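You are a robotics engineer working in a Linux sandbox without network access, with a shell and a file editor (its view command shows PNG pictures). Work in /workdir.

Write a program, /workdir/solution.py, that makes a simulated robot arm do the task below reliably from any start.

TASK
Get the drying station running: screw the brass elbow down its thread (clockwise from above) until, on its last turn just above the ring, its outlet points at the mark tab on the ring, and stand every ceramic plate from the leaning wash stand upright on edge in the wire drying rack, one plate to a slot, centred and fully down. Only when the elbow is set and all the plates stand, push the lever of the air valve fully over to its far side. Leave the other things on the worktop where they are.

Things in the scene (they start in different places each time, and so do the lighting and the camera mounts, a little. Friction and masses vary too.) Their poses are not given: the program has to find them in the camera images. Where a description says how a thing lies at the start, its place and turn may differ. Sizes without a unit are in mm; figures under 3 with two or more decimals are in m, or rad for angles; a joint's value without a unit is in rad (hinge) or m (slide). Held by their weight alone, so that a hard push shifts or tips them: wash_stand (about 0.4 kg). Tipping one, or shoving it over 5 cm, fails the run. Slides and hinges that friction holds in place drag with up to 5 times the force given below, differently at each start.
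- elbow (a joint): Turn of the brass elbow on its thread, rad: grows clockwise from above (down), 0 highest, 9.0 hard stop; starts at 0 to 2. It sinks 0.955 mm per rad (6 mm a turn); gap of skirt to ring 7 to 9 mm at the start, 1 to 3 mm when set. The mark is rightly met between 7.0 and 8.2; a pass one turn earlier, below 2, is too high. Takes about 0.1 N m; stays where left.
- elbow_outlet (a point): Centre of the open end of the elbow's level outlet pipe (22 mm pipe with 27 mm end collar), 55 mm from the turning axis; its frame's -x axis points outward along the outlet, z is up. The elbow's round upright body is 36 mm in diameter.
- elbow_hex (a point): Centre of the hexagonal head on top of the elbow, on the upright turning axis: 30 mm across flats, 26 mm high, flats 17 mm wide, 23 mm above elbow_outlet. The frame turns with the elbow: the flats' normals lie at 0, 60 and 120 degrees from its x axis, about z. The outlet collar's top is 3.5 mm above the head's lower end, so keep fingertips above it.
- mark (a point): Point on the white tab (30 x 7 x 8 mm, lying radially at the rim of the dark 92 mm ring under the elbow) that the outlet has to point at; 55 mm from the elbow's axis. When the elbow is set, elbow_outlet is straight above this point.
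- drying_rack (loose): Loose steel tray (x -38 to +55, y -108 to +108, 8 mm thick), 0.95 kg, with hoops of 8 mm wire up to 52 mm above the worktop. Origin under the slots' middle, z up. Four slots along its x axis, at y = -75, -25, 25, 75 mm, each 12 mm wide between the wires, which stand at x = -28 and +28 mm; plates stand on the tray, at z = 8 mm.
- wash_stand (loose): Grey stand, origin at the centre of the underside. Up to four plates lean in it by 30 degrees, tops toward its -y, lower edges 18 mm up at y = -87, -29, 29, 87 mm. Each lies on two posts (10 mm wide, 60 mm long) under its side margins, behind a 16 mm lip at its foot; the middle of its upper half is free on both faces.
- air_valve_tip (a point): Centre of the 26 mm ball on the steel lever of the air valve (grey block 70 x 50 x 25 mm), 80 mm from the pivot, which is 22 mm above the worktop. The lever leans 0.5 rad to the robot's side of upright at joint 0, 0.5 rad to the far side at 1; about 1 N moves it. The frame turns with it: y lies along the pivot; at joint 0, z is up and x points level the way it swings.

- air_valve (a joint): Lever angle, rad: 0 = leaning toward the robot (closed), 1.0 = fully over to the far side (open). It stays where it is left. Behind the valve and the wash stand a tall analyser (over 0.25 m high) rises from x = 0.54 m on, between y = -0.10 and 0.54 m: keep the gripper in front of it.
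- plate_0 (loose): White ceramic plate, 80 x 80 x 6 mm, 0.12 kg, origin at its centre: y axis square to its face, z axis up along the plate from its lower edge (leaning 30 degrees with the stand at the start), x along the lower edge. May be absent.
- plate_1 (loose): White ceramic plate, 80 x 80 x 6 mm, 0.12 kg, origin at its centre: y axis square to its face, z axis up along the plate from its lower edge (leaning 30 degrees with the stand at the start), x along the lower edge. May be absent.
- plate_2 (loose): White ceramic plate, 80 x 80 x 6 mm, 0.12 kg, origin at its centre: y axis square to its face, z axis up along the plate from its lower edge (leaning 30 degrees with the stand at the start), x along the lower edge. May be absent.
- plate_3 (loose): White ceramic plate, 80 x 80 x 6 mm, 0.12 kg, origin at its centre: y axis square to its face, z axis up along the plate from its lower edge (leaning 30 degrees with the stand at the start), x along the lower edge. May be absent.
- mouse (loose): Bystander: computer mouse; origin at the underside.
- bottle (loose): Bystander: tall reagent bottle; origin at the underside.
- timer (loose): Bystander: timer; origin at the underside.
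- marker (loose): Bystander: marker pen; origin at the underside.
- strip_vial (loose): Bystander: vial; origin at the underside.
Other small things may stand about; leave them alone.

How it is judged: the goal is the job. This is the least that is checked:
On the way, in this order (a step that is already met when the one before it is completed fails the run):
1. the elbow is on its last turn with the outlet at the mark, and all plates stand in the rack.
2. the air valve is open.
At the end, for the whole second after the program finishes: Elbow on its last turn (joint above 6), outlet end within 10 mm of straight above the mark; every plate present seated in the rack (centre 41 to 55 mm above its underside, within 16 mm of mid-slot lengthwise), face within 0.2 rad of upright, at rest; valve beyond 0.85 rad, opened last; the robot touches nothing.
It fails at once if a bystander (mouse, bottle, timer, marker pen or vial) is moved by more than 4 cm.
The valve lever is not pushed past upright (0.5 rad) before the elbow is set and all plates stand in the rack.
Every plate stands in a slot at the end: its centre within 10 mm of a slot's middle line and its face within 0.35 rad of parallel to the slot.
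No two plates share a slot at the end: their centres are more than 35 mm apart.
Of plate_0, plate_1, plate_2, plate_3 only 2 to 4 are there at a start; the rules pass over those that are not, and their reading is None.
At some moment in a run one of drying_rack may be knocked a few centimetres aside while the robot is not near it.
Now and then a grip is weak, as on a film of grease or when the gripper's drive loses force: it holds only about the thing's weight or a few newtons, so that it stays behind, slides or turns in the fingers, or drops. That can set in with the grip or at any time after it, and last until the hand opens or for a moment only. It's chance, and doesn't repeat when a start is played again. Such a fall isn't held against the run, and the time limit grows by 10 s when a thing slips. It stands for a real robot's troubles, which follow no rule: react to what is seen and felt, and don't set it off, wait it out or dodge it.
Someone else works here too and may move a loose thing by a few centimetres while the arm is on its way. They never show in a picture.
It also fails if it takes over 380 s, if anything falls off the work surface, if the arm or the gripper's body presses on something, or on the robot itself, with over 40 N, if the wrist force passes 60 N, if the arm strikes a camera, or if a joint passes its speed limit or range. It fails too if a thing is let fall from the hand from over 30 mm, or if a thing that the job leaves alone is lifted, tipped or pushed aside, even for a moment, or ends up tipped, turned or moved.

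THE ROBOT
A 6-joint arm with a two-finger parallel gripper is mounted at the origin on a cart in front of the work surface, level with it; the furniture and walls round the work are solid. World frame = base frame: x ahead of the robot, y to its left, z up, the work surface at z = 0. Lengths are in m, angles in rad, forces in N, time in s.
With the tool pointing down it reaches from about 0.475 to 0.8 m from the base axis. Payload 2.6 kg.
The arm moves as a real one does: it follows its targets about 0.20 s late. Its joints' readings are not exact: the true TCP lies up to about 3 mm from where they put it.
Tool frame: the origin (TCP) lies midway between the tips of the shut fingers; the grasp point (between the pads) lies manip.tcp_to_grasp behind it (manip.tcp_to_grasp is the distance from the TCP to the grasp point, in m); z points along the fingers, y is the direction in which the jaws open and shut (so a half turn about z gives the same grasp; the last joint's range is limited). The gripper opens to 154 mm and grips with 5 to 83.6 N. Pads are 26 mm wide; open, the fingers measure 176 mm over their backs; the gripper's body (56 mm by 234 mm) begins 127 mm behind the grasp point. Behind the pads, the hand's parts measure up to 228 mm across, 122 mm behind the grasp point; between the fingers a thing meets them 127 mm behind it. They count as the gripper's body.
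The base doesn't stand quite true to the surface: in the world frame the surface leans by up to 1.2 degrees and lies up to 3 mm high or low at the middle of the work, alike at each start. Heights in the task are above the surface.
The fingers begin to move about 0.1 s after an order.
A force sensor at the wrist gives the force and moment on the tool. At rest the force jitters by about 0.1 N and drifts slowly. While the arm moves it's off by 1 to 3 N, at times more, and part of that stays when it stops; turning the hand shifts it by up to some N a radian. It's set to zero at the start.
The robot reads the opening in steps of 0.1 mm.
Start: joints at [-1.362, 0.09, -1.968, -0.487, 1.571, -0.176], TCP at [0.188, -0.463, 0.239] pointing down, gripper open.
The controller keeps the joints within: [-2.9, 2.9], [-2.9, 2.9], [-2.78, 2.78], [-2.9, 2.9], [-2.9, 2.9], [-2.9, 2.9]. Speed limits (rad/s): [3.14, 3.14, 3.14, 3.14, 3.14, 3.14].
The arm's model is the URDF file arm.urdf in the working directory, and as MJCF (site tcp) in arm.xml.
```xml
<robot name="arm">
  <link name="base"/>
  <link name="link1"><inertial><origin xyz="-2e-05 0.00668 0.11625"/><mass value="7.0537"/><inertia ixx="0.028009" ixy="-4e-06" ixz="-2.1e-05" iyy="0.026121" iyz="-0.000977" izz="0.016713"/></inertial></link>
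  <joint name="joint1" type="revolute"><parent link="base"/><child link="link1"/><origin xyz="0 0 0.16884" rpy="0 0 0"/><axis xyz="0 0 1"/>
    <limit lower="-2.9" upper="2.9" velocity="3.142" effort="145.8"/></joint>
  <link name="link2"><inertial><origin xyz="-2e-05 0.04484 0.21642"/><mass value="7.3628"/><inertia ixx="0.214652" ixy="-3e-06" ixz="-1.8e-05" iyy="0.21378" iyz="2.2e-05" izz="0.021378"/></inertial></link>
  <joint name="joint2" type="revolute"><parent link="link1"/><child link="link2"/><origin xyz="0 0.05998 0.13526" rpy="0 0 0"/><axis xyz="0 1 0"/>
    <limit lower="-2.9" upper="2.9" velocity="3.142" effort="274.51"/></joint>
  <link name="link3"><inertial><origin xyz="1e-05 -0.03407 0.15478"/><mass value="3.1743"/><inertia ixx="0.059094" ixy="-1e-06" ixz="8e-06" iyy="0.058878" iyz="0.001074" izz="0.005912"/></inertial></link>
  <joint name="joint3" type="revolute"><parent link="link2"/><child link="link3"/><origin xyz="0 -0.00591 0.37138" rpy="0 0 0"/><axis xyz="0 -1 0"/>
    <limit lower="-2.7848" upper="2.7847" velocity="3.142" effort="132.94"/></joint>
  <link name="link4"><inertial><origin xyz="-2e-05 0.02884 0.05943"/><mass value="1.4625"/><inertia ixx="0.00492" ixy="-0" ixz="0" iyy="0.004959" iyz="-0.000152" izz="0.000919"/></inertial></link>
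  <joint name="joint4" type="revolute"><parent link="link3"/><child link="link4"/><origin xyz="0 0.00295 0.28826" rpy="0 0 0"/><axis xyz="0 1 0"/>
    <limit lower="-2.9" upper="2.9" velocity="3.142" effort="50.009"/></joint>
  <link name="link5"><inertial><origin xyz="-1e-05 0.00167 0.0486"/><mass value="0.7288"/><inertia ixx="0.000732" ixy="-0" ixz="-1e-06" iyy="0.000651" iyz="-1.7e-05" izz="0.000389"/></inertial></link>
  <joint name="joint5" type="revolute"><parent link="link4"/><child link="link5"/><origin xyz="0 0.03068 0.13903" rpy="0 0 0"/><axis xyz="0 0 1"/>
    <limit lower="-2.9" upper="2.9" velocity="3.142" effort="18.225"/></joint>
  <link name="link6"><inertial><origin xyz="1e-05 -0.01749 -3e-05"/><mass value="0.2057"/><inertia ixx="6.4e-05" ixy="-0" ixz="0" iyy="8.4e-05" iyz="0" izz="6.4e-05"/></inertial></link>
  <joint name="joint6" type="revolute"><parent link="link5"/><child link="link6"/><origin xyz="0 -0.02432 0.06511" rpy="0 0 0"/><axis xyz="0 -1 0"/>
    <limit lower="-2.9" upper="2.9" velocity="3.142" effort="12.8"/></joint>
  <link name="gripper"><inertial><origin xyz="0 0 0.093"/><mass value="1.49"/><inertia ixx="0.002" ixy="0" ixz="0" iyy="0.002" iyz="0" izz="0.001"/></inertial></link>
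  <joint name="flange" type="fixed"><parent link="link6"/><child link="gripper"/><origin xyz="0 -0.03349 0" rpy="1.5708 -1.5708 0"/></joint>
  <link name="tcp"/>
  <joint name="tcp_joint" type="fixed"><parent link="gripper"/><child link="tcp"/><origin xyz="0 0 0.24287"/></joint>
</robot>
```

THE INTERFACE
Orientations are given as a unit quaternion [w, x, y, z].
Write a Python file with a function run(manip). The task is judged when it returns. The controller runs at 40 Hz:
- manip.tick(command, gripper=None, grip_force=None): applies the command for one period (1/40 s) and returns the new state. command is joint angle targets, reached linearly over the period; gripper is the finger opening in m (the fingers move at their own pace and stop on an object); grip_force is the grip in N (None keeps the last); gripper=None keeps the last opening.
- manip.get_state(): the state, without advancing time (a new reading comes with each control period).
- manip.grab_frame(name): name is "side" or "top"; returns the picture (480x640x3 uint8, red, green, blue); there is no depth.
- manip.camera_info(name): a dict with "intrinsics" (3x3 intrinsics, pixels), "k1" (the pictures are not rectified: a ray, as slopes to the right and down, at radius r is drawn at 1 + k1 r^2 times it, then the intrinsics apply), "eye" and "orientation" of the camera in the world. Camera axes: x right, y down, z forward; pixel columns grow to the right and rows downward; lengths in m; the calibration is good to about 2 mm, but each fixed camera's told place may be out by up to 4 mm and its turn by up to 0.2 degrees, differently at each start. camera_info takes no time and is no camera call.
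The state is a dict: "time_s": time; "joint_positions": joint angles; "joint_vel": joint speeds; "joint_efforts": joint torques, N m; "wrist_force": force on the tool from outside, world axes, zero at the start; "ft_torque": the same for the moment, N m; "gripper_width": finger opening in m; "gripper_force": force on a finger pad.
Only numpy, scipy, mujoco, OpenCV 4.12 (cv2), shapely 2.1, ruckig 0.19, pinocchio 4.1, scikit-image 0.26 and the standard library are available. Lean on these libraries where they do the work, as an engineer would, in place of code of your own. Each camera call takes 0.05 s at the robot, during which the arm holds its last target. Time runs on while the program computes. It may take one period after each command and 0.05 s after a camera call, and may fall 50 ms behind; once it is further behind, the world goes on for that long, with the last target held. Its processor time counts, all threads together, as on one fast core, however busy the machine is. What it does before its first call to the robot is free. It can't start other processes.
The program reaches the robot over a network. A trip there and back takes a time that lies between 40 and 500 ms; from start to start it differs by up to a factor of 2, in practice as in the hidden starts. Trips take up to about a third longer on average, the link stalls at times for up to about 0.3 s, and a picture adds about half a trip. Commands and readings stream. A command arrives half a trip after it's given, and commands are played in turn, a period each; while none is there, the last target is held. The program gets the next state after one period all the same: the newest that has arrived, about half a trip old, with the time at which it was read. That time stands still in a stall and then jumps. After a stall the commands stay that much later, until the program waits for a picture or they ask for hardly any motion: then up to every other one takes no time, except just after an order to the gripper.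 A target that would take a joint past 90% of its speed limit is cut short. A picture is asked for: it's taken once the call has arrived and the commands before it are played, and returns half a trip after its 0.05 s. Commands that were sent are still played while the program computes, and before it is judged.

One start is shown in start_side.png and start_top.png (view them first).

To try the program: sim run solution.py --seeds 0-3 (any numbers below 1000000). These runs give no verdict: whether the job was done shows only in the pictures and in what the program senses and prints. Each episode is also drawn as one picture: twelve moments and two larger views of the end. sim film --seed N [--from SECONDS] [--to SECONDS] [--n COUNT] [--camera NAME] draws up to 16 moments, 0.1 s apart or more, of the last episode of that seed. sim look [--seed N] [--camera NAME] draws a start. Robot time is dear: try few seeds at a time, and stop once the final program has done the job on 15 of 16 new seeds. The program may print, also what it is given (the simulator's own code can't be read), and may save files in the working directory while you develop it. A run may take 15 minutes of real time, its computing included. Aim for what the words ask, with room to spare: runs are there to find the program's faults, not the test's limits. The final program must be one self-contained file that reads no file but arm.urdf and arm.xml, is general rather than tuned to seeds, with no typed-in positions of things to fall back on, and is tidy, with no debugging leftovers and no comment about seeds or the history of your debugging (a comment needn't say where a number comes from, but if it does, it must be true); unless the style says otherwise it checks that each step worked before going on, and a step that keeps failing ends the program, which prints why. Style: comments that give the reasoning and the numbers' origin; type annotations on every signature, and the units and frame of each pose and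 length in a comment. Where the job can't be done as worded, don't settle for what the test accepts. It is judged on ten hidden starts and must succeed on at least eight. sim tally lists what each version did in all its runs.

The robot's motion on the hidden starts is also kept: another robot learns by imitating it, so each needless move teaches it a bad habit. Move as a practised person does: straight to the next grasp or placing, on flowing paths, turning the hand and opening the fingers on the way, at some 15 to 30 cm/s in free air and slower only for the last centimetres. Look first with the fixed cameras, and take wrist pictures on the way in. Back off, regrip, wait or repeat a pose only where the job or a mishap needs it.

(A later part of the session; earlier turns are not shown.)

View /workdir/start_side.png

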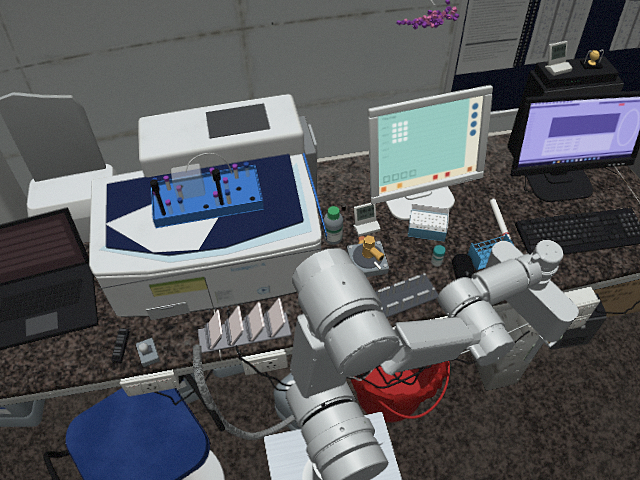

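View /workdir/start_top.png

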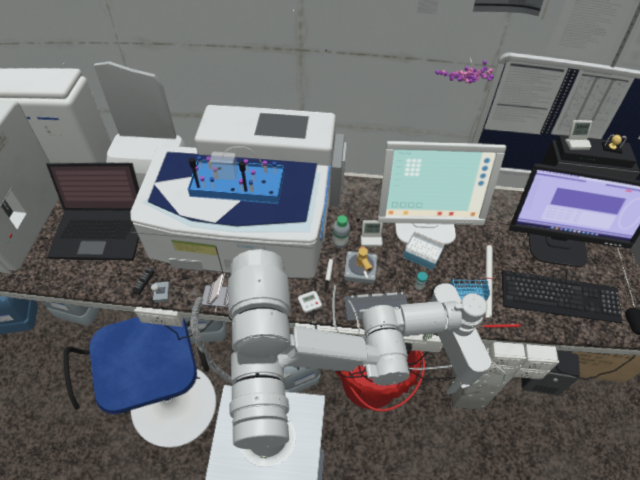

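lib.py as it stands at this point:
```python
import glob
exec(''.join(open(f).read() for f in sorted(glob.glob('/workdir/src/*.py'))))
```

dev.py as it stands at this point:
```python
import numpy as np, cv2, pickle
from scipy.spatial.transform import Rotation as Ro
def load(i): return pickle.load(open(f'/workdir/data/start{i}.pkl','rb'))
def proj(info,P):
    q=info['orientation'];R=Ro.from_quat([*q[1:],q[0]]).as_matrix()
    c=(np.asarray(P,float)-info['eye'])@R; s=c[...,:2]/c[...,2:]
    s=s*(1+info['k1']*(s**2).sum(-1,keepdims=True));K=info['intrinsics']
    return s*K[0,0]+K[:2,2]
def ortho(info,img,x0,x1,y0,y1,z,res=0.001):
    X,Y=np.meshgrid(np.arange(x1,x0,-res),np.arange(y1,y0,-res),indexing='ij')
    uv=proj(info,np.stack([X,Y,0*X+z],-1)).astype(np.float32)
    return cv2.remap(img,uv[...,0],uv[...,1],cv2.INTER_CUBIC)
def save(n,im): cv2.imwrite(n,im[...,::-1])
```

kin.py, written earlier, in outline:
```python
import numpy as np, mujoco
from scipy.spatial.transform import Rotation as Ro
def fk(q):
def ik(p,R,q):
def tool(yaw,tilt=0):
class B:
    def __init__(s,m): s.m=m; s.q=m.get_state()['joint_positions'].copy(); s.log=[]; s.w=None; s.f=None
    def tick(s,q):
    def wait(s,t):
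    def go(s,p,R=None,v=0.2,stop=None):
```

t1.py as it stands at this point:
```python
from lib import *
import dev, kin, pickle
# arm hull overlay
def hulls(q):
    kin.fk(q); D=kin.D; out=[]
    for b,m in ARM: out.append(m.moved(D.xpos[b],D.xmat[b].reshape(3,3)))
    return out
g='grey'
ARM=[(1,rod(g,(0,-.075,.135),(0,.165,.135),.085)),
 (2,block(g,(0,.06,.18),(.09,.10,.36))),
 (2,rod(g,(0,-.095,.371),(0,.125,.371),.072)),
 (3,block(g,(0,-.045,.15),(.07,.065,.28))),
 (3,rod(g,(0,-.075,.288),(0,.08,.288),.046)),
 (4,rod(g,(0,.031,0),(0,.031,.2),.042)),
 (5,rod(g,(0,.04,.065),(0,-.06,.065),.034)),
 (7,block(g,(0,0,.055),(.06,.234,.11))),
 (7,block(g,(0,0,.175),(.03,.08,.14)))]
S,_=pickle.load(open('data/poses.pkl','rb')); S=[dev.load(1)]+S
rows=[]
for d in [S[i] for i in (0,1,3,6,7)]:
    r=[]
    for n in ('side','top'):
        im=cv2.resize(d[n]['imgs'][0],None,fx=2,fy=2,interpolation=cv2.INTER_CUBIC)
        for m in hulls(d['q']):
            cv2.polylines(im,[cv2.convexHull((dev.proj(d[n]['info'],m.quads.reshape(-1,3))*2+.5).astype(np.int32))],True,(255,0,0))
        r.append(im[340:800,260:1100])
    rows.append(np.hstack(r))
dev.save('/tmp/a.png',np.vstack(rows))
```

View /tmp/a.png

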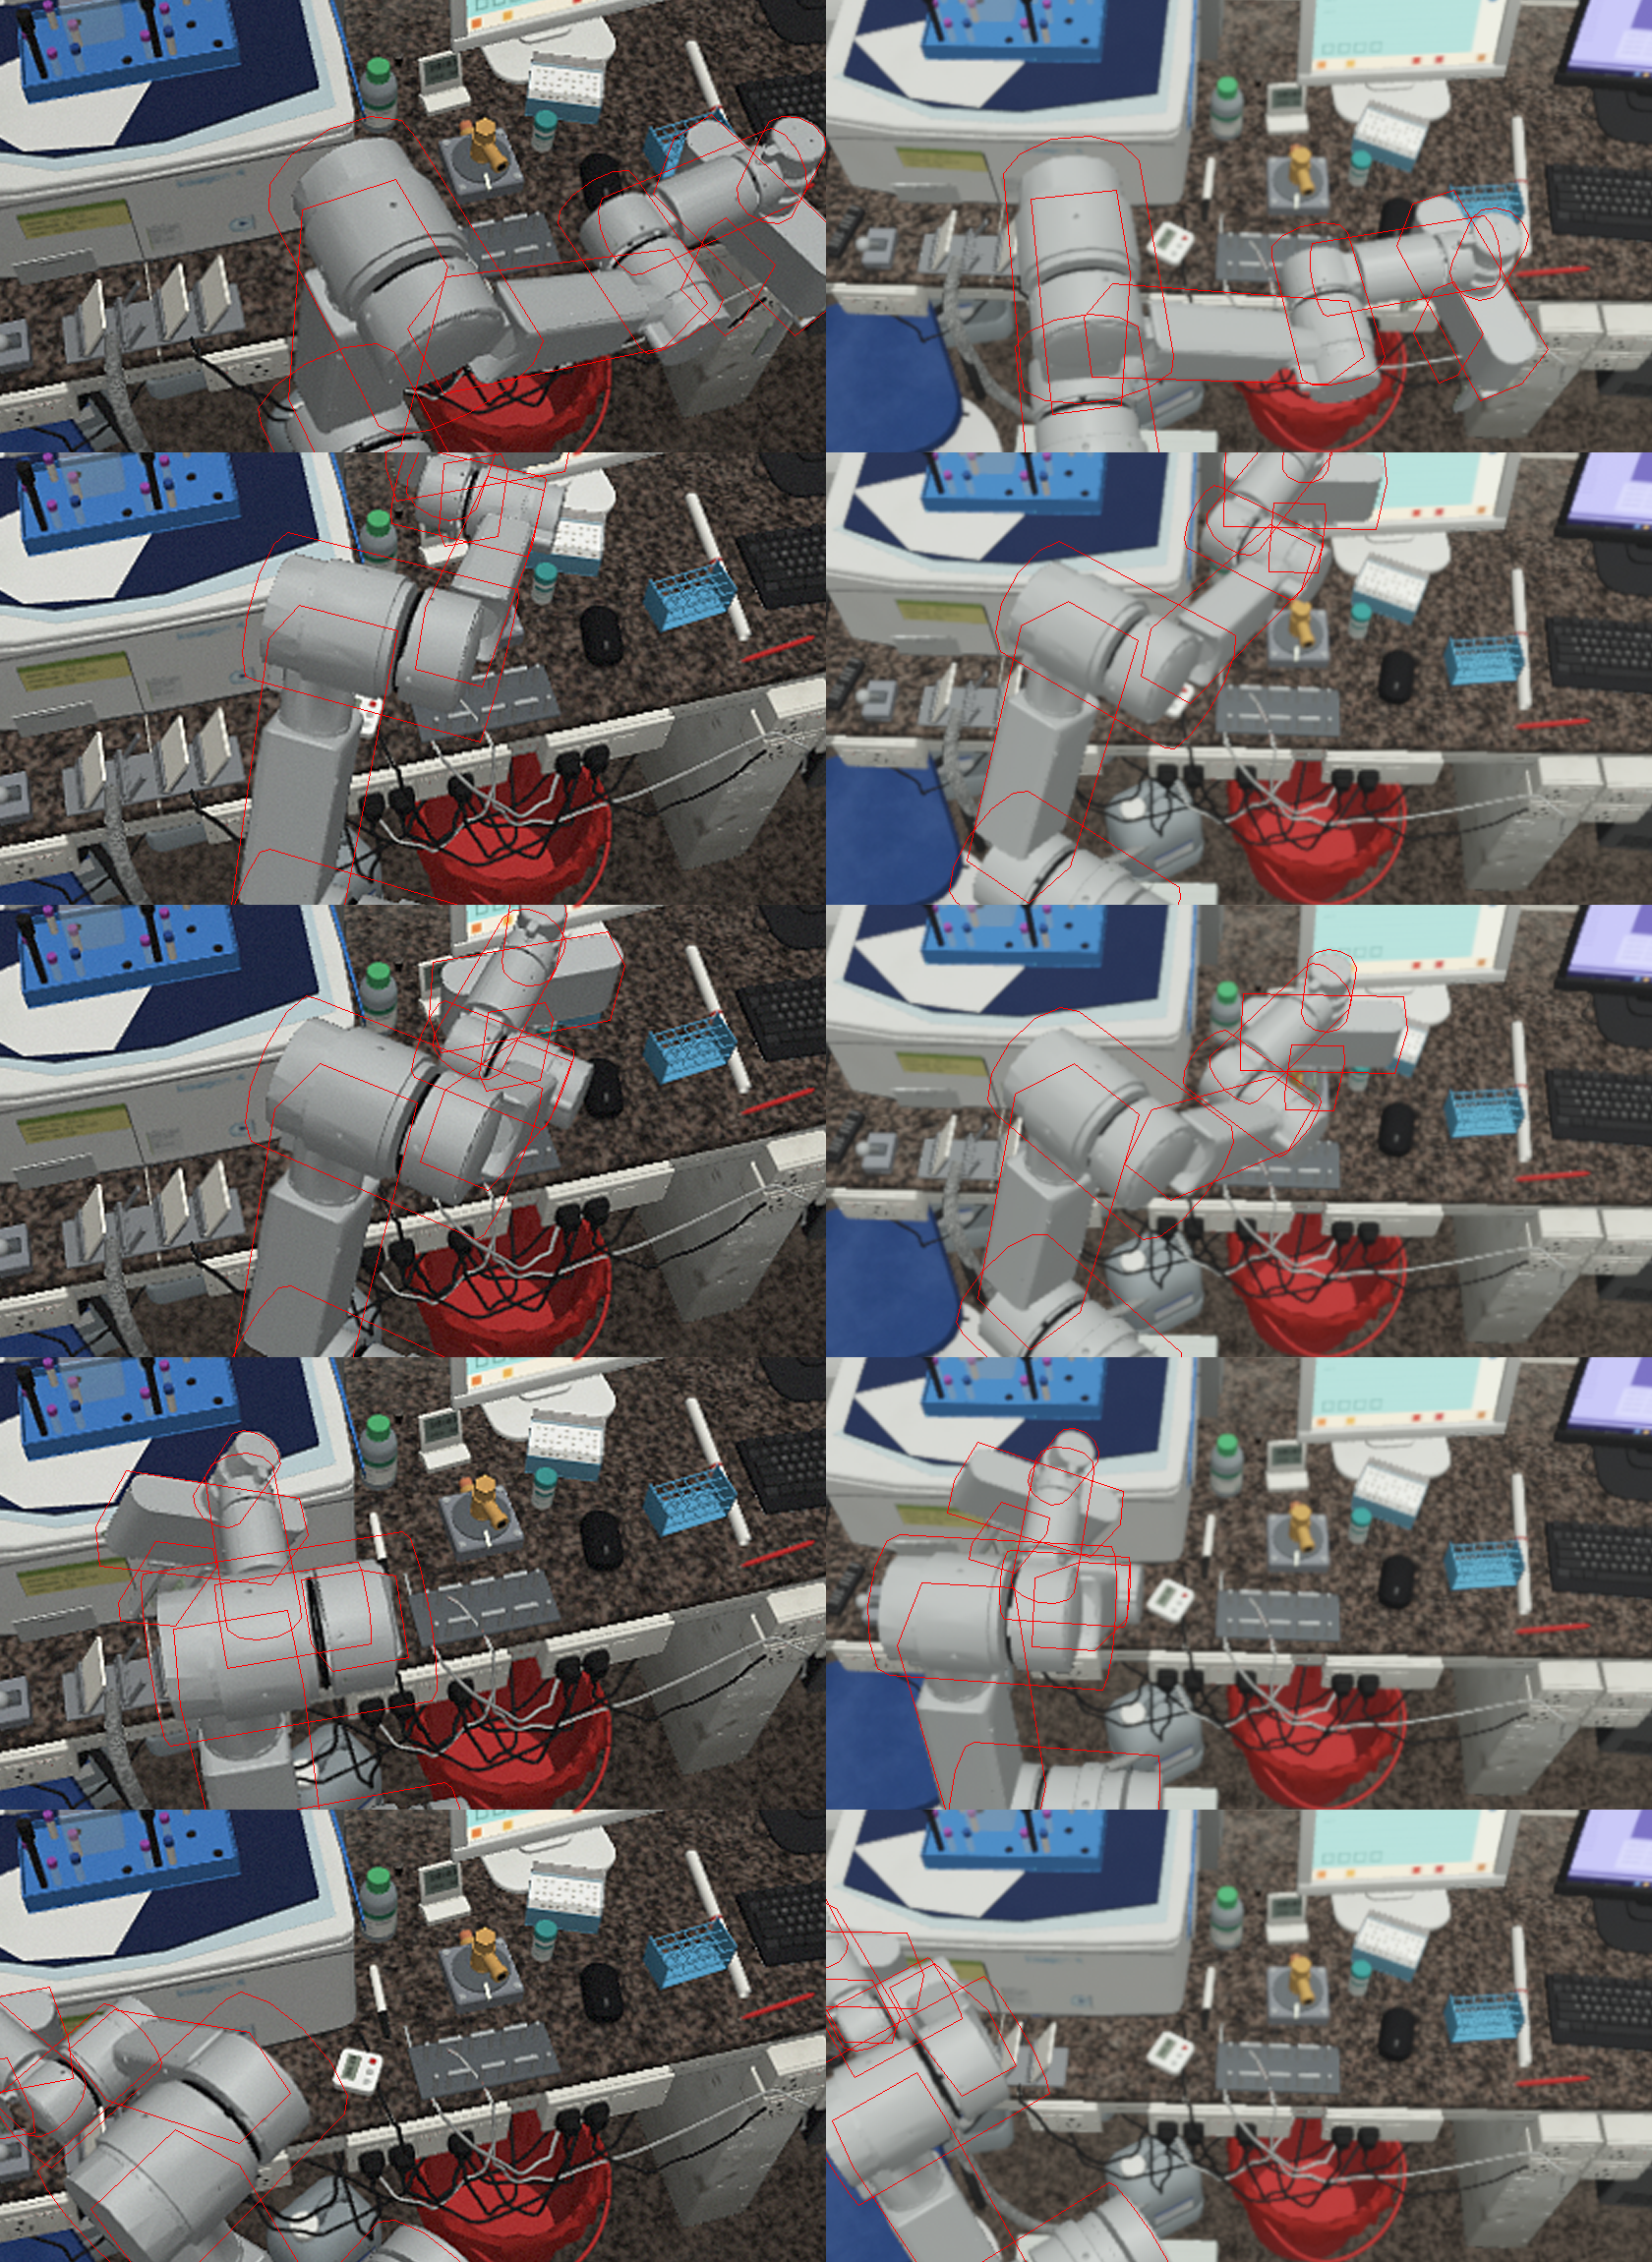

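```bash
cd /workdir; python - <<'E'
s=open('t1.py').read()
a=s.index('ARM=[');b=s.index('S,_=')
s=s[:a]+'''ARM=[(2,block(g,(0,.066,.16),(.076,.074,.30))),
 (2,rod(g,(0,-.005,.371),(0,.085,.371),.060)),
 (2,rod(g,(0,-.072,.371),(0,.115,.371),.053)),
 (3,block(g,(0,-.052,.15),(.058,.045,.28))),
 (3,rod(g,(0,-.09,.288),(0,.065,.288),.040)),
 (4,rod(g,(0,.031,0),(0,.031,.2),.037)),
 (5,rod(g,(0,.035,.065),(0,-.06,.065),.032)),
 (7,block(g,(0,0,.055),(.056,.234,.10))),
 (7,block(g,(0,0,.175),(.03,.08,.14)))]
'''+s[b:].replace('(0,1,3,6,7)','(0,3,6)')
open('t1.py','w').write(s)
E
python t1.py; cp /tmp/a.png /tmp/b.png
cat > t2.py <<'E'
from lib import *
import dev, pickle, time
np.set_printoptions(precision=4,suppress=True,linewidth=200)
def elbow(p):
    x,y,yaw,out,mark,H,W,zh,rt,zt,hr=p
    base=join(block('grey',(0,0,H/2),(W,W,H)),rod('dark',(0,0,H),(0,0,H+hr),.046,20)).placed((x,y,yaw))
    tab=block('white',(rt,0,zt),(.03,.007,.008)).placed((x,y,mark))
    zo=zh-.023
    body=join(rod('brass',(0,0,H+hr+.008),(0,0,zh-.013),.018),rod('brass',(.016,0,zo),(.047,0,zo),.011),rod('brass',(.045,0,zo),(.055,0,zo),.0135),rod('dark',(.055,0,zo),(.0555,0,zo),.008,8),rod('brass',(0,0,zh-.013),(0,0,zh+.013),.01732,6)).placed((x,y,out))
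    return join(base,tab,body)
def show(v,mesh,k=6):
    p=Patch(v,mesh); p.adapt(mesh)
    im=np.hstack([p.image,np.clip(v.camera.draw(mesh,p.window,p.colours),0,255)*(.6+.4*p.near[...,None])]).astype(np.uint8)
    return cv2.resize(im,None,fx=k,fy=k,interpolation=cv2.INTER_CUBIC)
def sheet(ims,n,f='/tmp/a.png'):
    h=max(i.shape[0] for i in ims);w=max(i.shape[1] for i in ims)
    ims=[np.pad(i,((0,h-i.shape[0]),(0,w-i.shape[1]),(0,0))) for i in ims]
    while len(ims)%n: ims.append(0*ims[0])
    dev.save(f,np.vstack([np.hstack(ims[i:i+n]) for i in range(0,len(ims),n)]))
if __name__=='__main__':
  ims=[];R=[]
  for i in (1,5,8,9,12,13,14):
    d=dev.load(i)
    for n in ('top','side'):
        v=View(Camera(n,d[n]['info']),np.mean(d[n]['imgs'],0).astype(np.uint8),np.ones((480,640),bool))
        dims=[.03,.1,.095,.048,.036,.002]
        outs=np.pi+np.arange(-1.5,1.6,.3); t=time.time()
        k,xy,s=search(v,[elbow([0,0,0,o,np.pi]+dims) for o in outs],(.5,.75,-.45,-.12),.05)
        p=np.array([*xy,0,outs[k],np.pi]+dims); t1=time.time()
        p,l=fit([v],elbow,p,[.001,.001,.03,.04,0]+[0]*6)
        P=Patch(v,elbow(p)); P.adapt(elbow(p)); P.colours[4:8]=230
        ms=np.pi+np.arange(-1,1,.1); p[4]=ms[np.argmin([P.cost(elbow([*p[:4],m,*p[5:]])) for m in ms])]
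        p,l=fit([v],elbow,p,[.001,.001,.03,.04,.03,.002,.002,.002,.002,0,.001],30)
        print(i,n,round(s,2),round(l,3),p,round(t1-t,2)); R.append(p); ims.append(show(v,elbow(p),5))
  print(np.median(R,0)); sheet(ims,3)
E
python t2.py
```

View /tmp/b.png

View /tmp/a.png

```text
1 top 0.93 0.972 [ 0.6056 -0.2918  0.0142  3.3648  3.0465  0.0291  0.1073  0.1009  0.049   0.036   0.0049] 0.09
1 side 0.84 0.916 [ 0.6103 -0.3014  0.0159  3.3611  3.0297  0.027   0.1072  0.0986  0.0503  0.036   0.0064] 0.07
5 top 0.87 0.926 [ 0.6331 -0.2499  0.0525  4.4022  2.6702  0.025   0.1096  0.0994  0.0493  0.036   0.0089] 0.07
5 side 0.73 0.748 [ 0.6376 -0.2488  0.0421  4.3787  2.6653  0.0187  0.1087  0.0939  0.0544  0.036   0.0098] 0.07
8 top 0.82 0.862 [ 0.6373 -0.2923  0.1425  4.3898  3.1338  0.0317  0.1076  0.1049  0.0448  0.036   0.0083] 0.07
8 side 0.73 0.843 [ 0.6421 -0.2952  0.1466  4.3655  3.0956  0.0258  0.1075  0.0999  0.0504  0.036   0.0088] 0.05
9 top 0.84 0.95 [ 0.6225 -0.3024  0.1629  4.5424  3.7689  0.0276  0.1088  0.1017  0.0492  0.036   0.0077] 0.06
9 side 0.76 0.898 [ 0.6143 -0.2966  0.1694  4.5511  3.7416  0.0246  0.1077  0.0988  0.0495  0.036   0.0084] 0.06
12 top 0.87 0.978 [ 0.6262 -0.3103 -0.0946  2.5715  2.6094  0.0255  0.1092  0.098   0.0498  0.036   0.0052] 0.06
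12 side 0.8 0.919 [ 0.6277 -0.3095 -0.0838  2.5657  2.6092  0.0274  0.1083  0.0995  0.0477  0.036   0.0069] 0.06
13 top 0.82 0.964 [ 0.6463 -0.318  -0.2793  2.3506  2.2856  0.0272  0.109   0.0993  0.0485  0.036   0.0071] 0.06
13 side 0.76 0.95 [ 0.6279 -0.3205 -0.2809  2.3459  2.1813  0.0293  0.1074  0.1014  0.0411  0.036   0.0068] 0.07
14 top 0.83 0.936 [ 0.6249 -0.2891  0.2223  3.7303  3.5771  0.0271  0.1071  0.0999  0.0491  0.036   0.006 ] 0.07
14 side 0.78 0.917 [ 0.6259 -0.2949  0.2187  3.7369  3.5736  0.0274  0.1066  0.0999  0.0493  0.036   0.0073] 0.08
[ 0.627  -0.2959  0.0473  3.7336  3.0381  0.0272  0.1077  0.0997  0.0493  0.036   0.0072]
```

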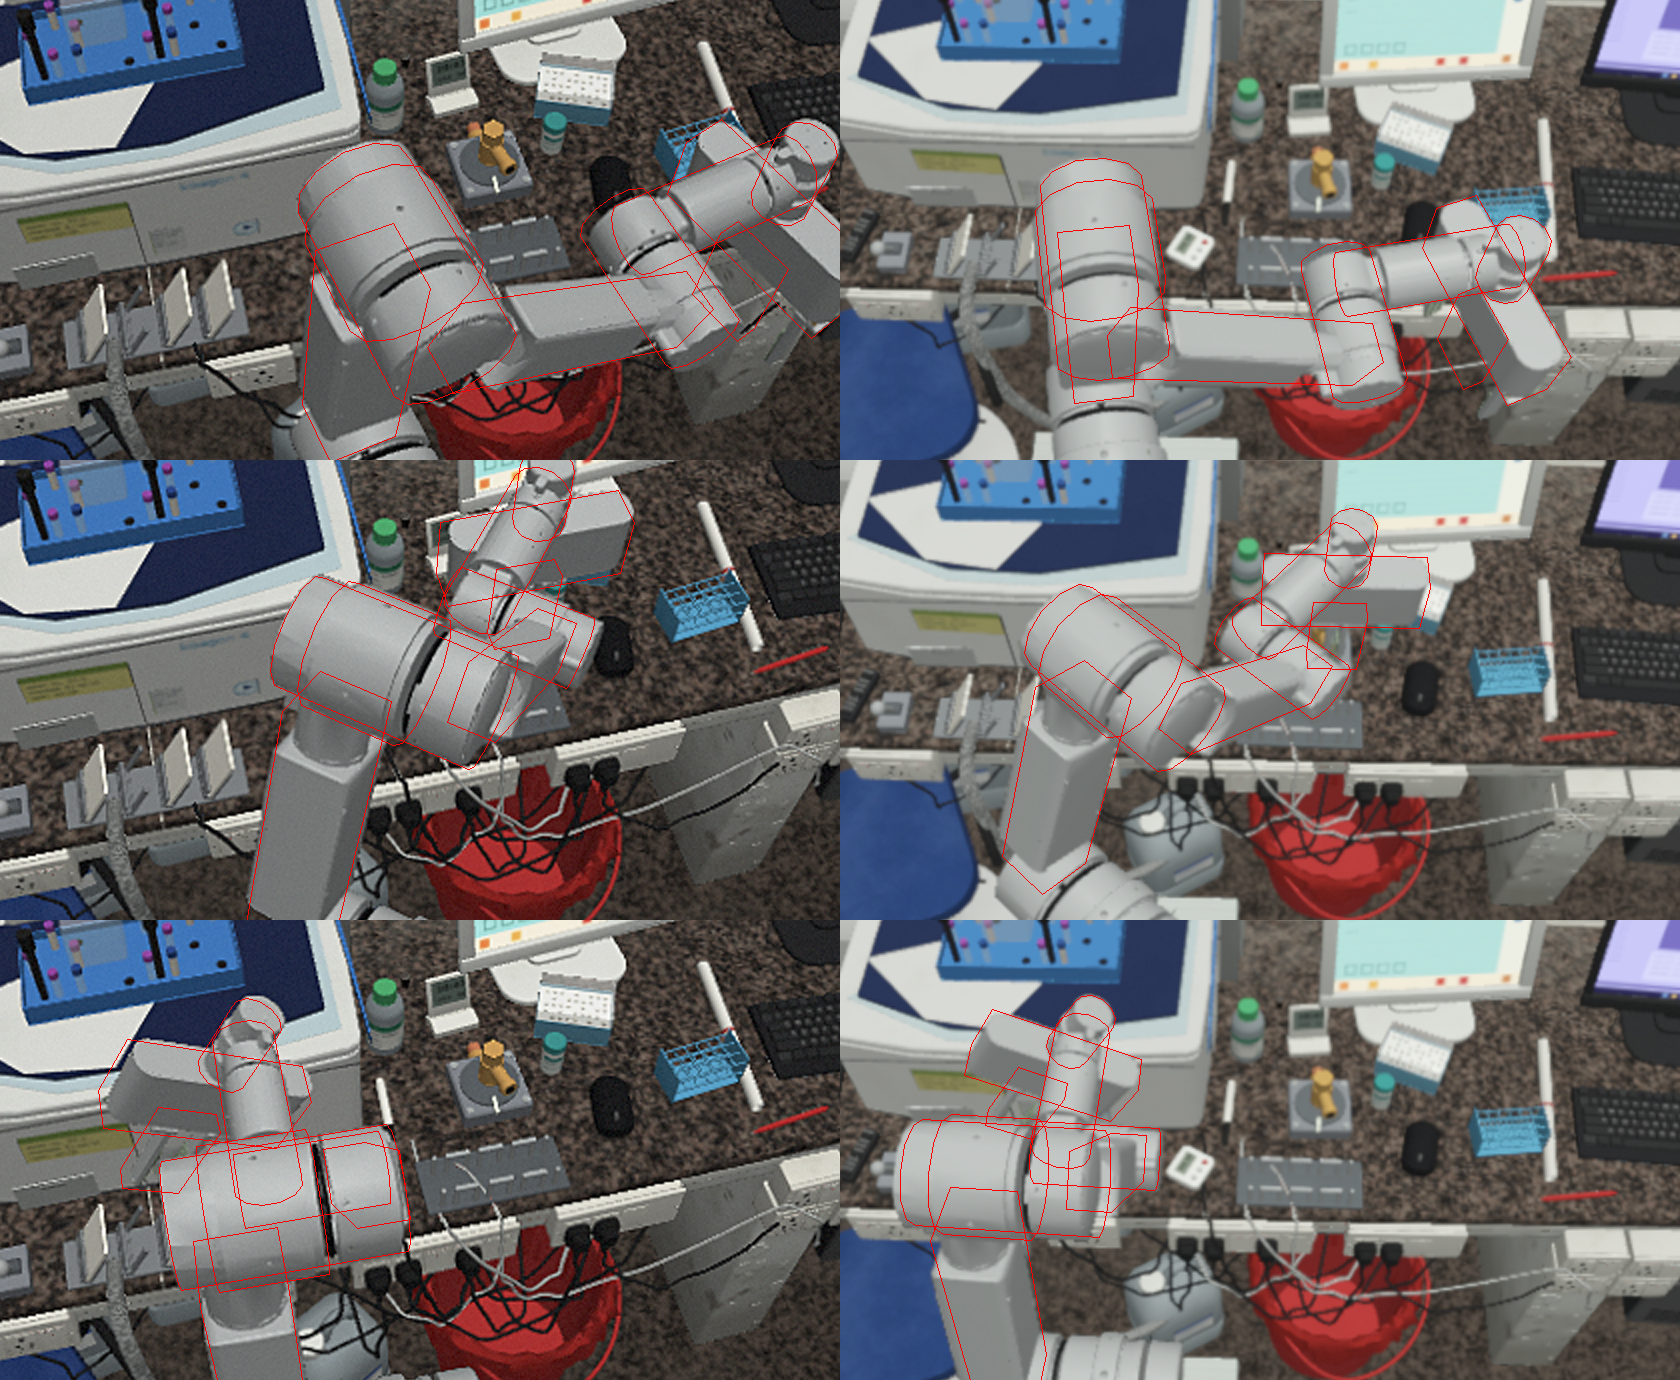

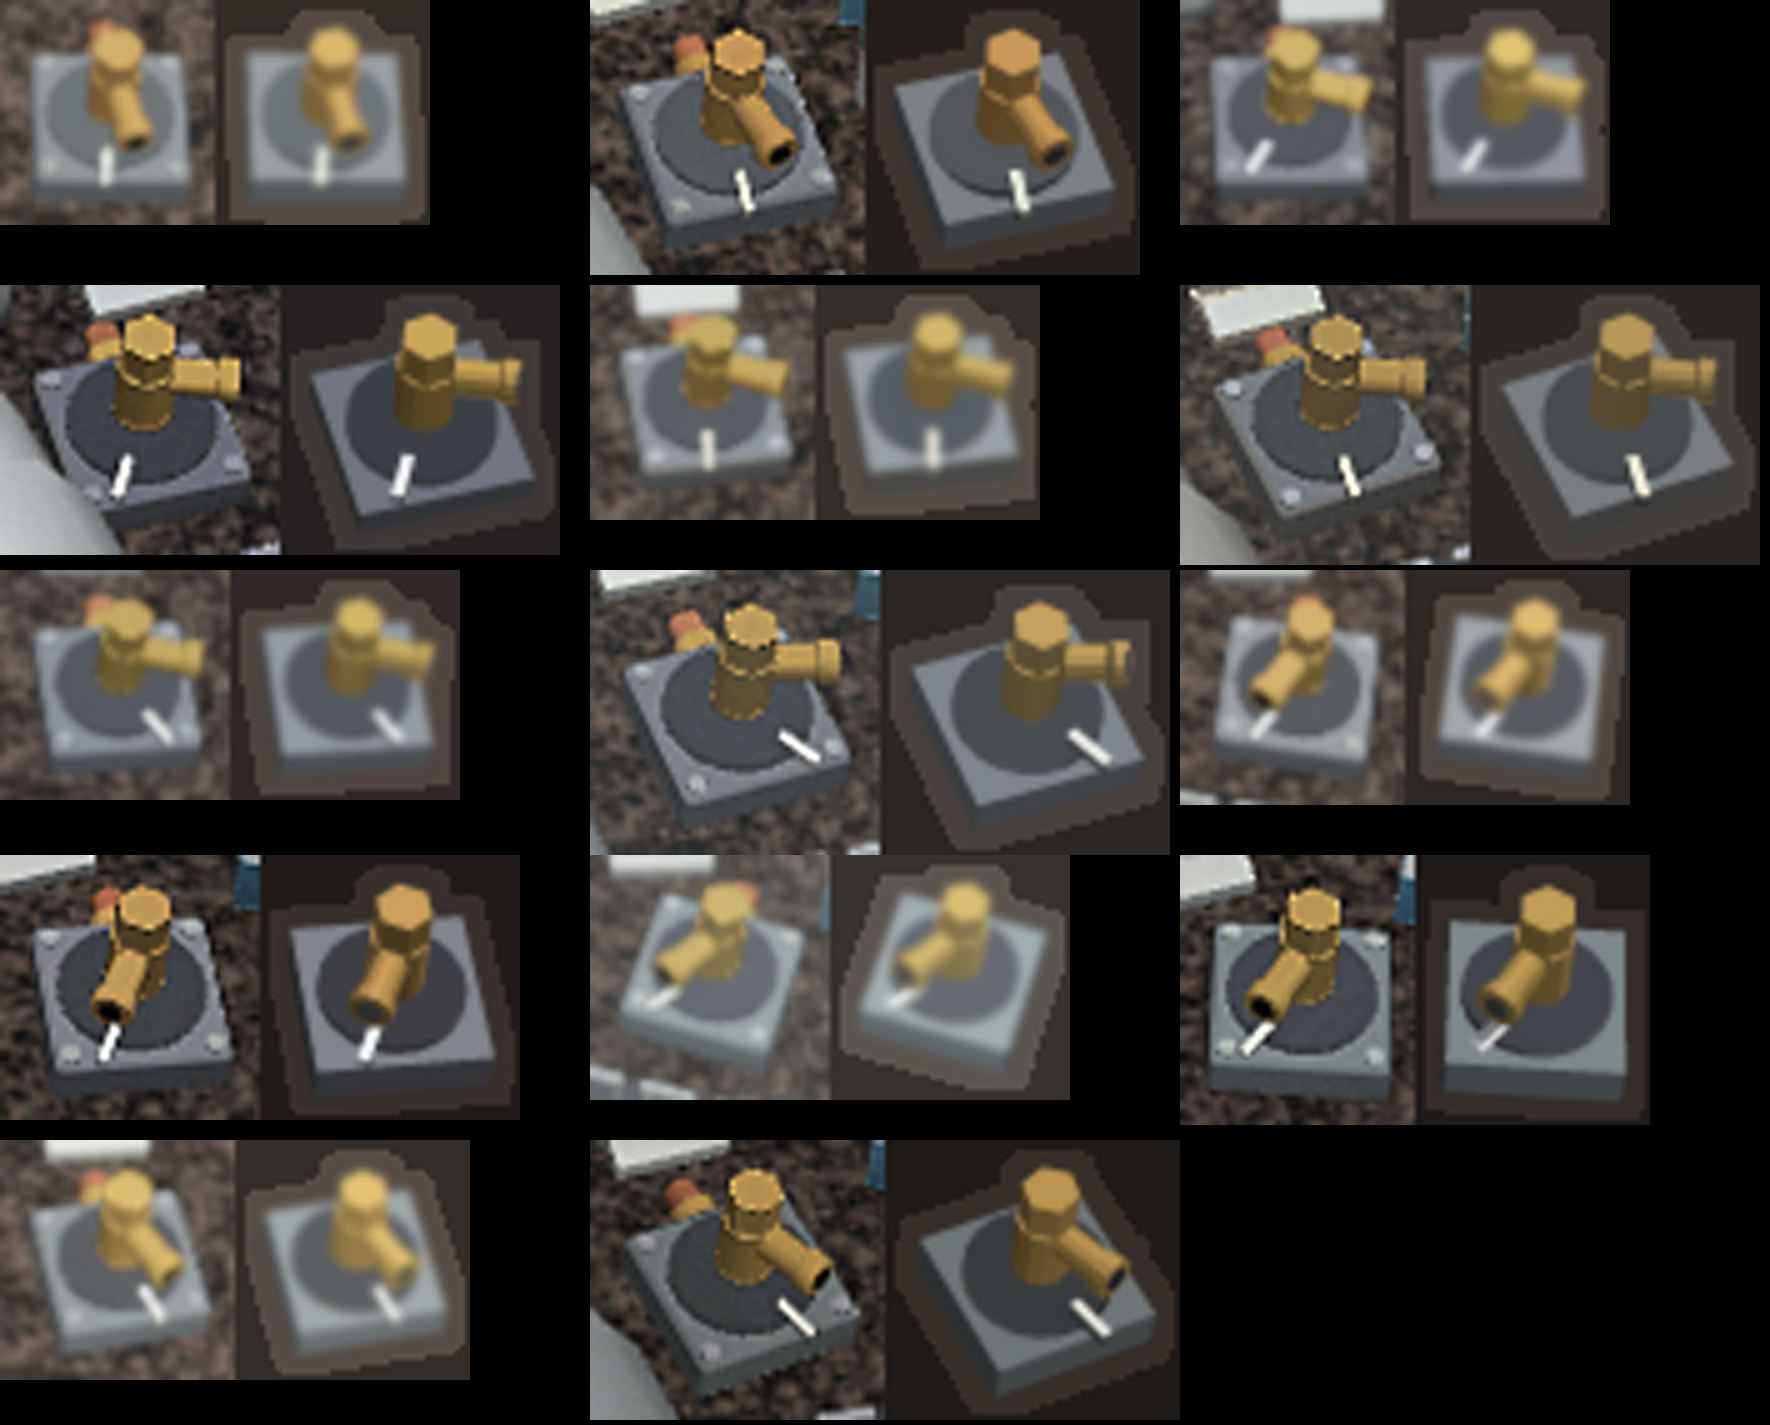

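```bash
cd /workdir; cat > t3.py <<'E'
from t2 import *
import kin
g='grey'
src=open('t1.py').read(); exec(src[src.index('ARM=['):src.index('S,_=')])
def view(d,n,avg=False):
    c=Camera(n,d[n]['info']); kin.fk(d['q']); hid=np.zeros((480,640),np.uint8)
    for b,m in ARM:
        m=m.moved(kin.D.xpos[b],kin.D.xmat[b].reshape(3,3))
        cv2.fillConvexPoly(hid,cv2.convexHull(dev.proj(d[n]['info'],m.quads.reshape(-1,3)).round().astype(np.int32)),1)
    return View(c,np.mean(d[n]['imgs'],0).astype(np.uint8) if avg else d[n]['imgs'][0],cv2.dilate(hid,np.ones((5,5)))==0)
L=turn(X,np.pi/6)
def stand(p,present):
    x,y,yaw,W,y0,y1,H,px,lw=p[:9]; parts=[block(g,(0,(y0+y1)/2,H/2),(W,y1-y0,H))]
    for k,yy in enumerate((-.087,-.029,.029,.087)):
        ps=[block(g,(0,0,-.003),(lw,.016,.006)),block(g,(px,-.006,.03),(.01,.006,.06)),block(g,(-px,-.006,.03),(.01,.006,.06))]
        if present[k]: ps.append(block('white',(p[9+k],0,.04),(.08,.006,.08)))
        ps.append(block(g,(0,.006,.008),(lw,.004,.016)))
        parts.append(join(*ps).moved((0,yy,.018),L))
    return join(*parts).placed((x,y,yaw))
def rack(p):
    x,y,yaw,zt,r,e,ye=p; parts=[block('dark',(.0085,0,.004),(.093,.216,.008))]
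    for xx in (.028,-.028):
        for a,b in [(-ye,-ye),(-.065,-.035),(-.015,.015),(.035,.065),(ye,ye)]:
            parts+= [block('dark',(xx,v,.028),(.006,.006,.04)) for v in {a,b}]
            parts.append(block('wire',(xx,(a+b)/2,zt),(r,b-a+e,.002)))
    return join(*parts).placed((x,y,yaw))
def valve(p):
    x,y,yaw,a,w,l,h,pv=p; tip=np.array([np.sin(a-.5),0,np.cos(a-.5)])*.08+(pv,0,.022)
    return join(block(g,(0,0,.0125),(.07,.05,.025)),block('dark',(0,0,.025+h/2),(l,w,h)),rod('wire',(pv,0,.026),tip,.004,6),ball('white',tip,.013)).placed((x,y,yaw))
if __name__=='__main__':
  ims=[];R=[]
  for i,pr in [(1,(1,1,0,1)),(2,(0,0,1,1)),(4,(1,1,1,0)),(5,(1,1,1,1)),(10,(1,0,0,1)),(15,(1,1,0,0))]:
    v=view(dev.load(i),'side',1); dims=[.08,-.13,.11,.008,.033,.08,0,0,0,0]
    ys=np.arange(-.3,.31,.1); k,xy,s=search(v,[stand([0,0,o]+dims,pr) for o in ys],(.4,.55,.05,.4),.03)
    f=lambda p:stand(p,pr); p,l=fit([v],f,[*xy,ys[k]]+dims,[.001,.001,.01]+[0]*10)
    p,l=fit([v],f,p,[.001,.001,.01]+[.002]*6+[0]*4,30)
    p,l=fit([v],f,p,[0]*9+[.001*k for k in pr],30)
    print(i,round(s,2),round(l,3),p);R.append(p);ims.append(show(v,f(p),4))
  print(np.median(R,0));R=[]
  S,_=pickle.load(open('data/poses.pkl','rb'))
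  for d,n in [(S[-1],'side'),(S[-1],'top'),(S[2],'top'),(dev.load(2),'top'),(dev.load(10),'side'),(dev.load(15),'side')]:
    v=view(d,n); dims=[.05,.007,.006,.085]
    k,xy,s=search(v,[rack([0,0,o]+dims) for o in ys],(.4,.6,-.55,-.1),.03)
    p,l=fit([v],rack,[*xy,ys[k]]+dims,[.001,.001,.01]+[0]*4)
    p,l=fit([v],rack,p,[.001,.001,.01]+[.001]*4,30)
    print(round(s,2),round(l,3),p);R.append(p);ims.append(show(v,rack(p),4))
  print(np.median(R,0));R=[]
  for i in (1,2,15):
   for n in ('side','top'):
    v=view(dev.load(i),n,1); dims=[0,.026,.03,.002,0]
    k,xy,s=search(v,[valve([0,0,o]+dims) for o in ys],(.4,.55,.3,.55),.03)
    p,l=fit([v],valve,[*xy,ys[k]]+dims,[.001,.001,.03]+[0]*5)
    p,l=fit([v],valve,p,[.001,.001,.03,.02]+[.002]*3+[0],30)
    print(round(s,2),round(l,3),p);R.append(p);ims.append(show(v,valve(p),8))
  print(np.median(R,0))
  sheet(ims,2)
E
python t3.py
```

View /tmp/a.png

```text
1 0.61 0.926 [ 0.4549  0.2508 -0.0048  0.0764 -0.1427  0.1176  0.0062  0.0318  0.0751 -0.0003 -0.0004  0.     -0.0007]
2 0.72 0.92 [ 0.4796  0.1725 -0.0137  0.0766 -0.1426  0.1179  0.0077  0.0323  0.0734  0.      0.     -0.0014 -0.0013]
4 0.67 0.935 [ 0.46    0.2285  0.055   0.0761 -0.1423  0.1175  0.0074  0.0315  0.0734 -0.0004 -0.0004 -0.0003  0.    ]
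5 0.76 0.932 [ 0.4703  0.2146  0.0303  0.0768 -0.1422  0.1178  0.0072  0.0307  0.0735 -0.     -0.0002 -0.0001  0.    ]
10 0.56 0.868 [ 0.4784  0.1866  0.0139  0.0759 -0.1426  0.1175  0.0045  0.0333  0.0753  0.0004  0.      0.      0.0002]
15 0.64 0.932 [ 0.4585  0.2404 -0.0196  0.0761 -0.1421  0.1178  0.0066  0.0318  0.0736 -0.0002 -0.0007  0.      0.    ]
[ 0.4651  0.2215  0.0045  0.0763 -0.1424  0.1177  0.0069  0.0318  0.0735 -0.0001 -0.0003 -0.      0.    ]
0.4 0.854 [ 0.455  -0.2631 -0.0156  0.0487  0.0048  0.0061  0.0851]
0.47 0.918 [ 0.4508 -0.2545 -0.0153  0.0492  0.006   0.0054  0.0846]
0.38 0.908 [ 0.4514 -0.2541 -0.0191  0.0466  0.0056  0.005   0.0847]
0.64 0.815 [ 0.4781 -0.2697 -0.0823  0.0509  0.0072  0.006   0.0848]
0.74 0.944 [ 0.5041 -0.404  -0.2658  0.0447  0.0052  0.0044  0.0851]
0.72 0.92 [ 0.483  -0.3227 -0.0406  0.0492  0.0071  0.0057  0.085 ]
[ 0.4666 -0.2664 -0.0299  0.0489  0.0058  0.0056  0.0849]
0.89 0.93 [0.4579 0.4427 0.0122 0.008  0.0293 0.0257 0.0011 0.    ]
0.9 0.949 [0.4544 0.451  0.0171 0.0143 0.0275 0.0186 0.0083 0.    ]
0.9 0.954 [0.4729 0.4023 0.1461 0.0139 0.0305 0.0271 0.0024 0.    ]
0.9 0.963 [0.4737 0.3964 0.1488 0.0488 0.0312 0.0256 0.0022 0.    ]
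0.89 0.943 [ 0.4495  0.4422 -0.2159  0.0468  0.0286  0.0247  0.0003  0.    ]
0.92 0.956 [ 0.4513  0.4445 -0.2118  0.0565  0.0274  0.0215  0.0075  0.    ]
[0.4562 0.4425 0.0147 0.0305 0.029  0.0251 0.0023 0.    ]
```

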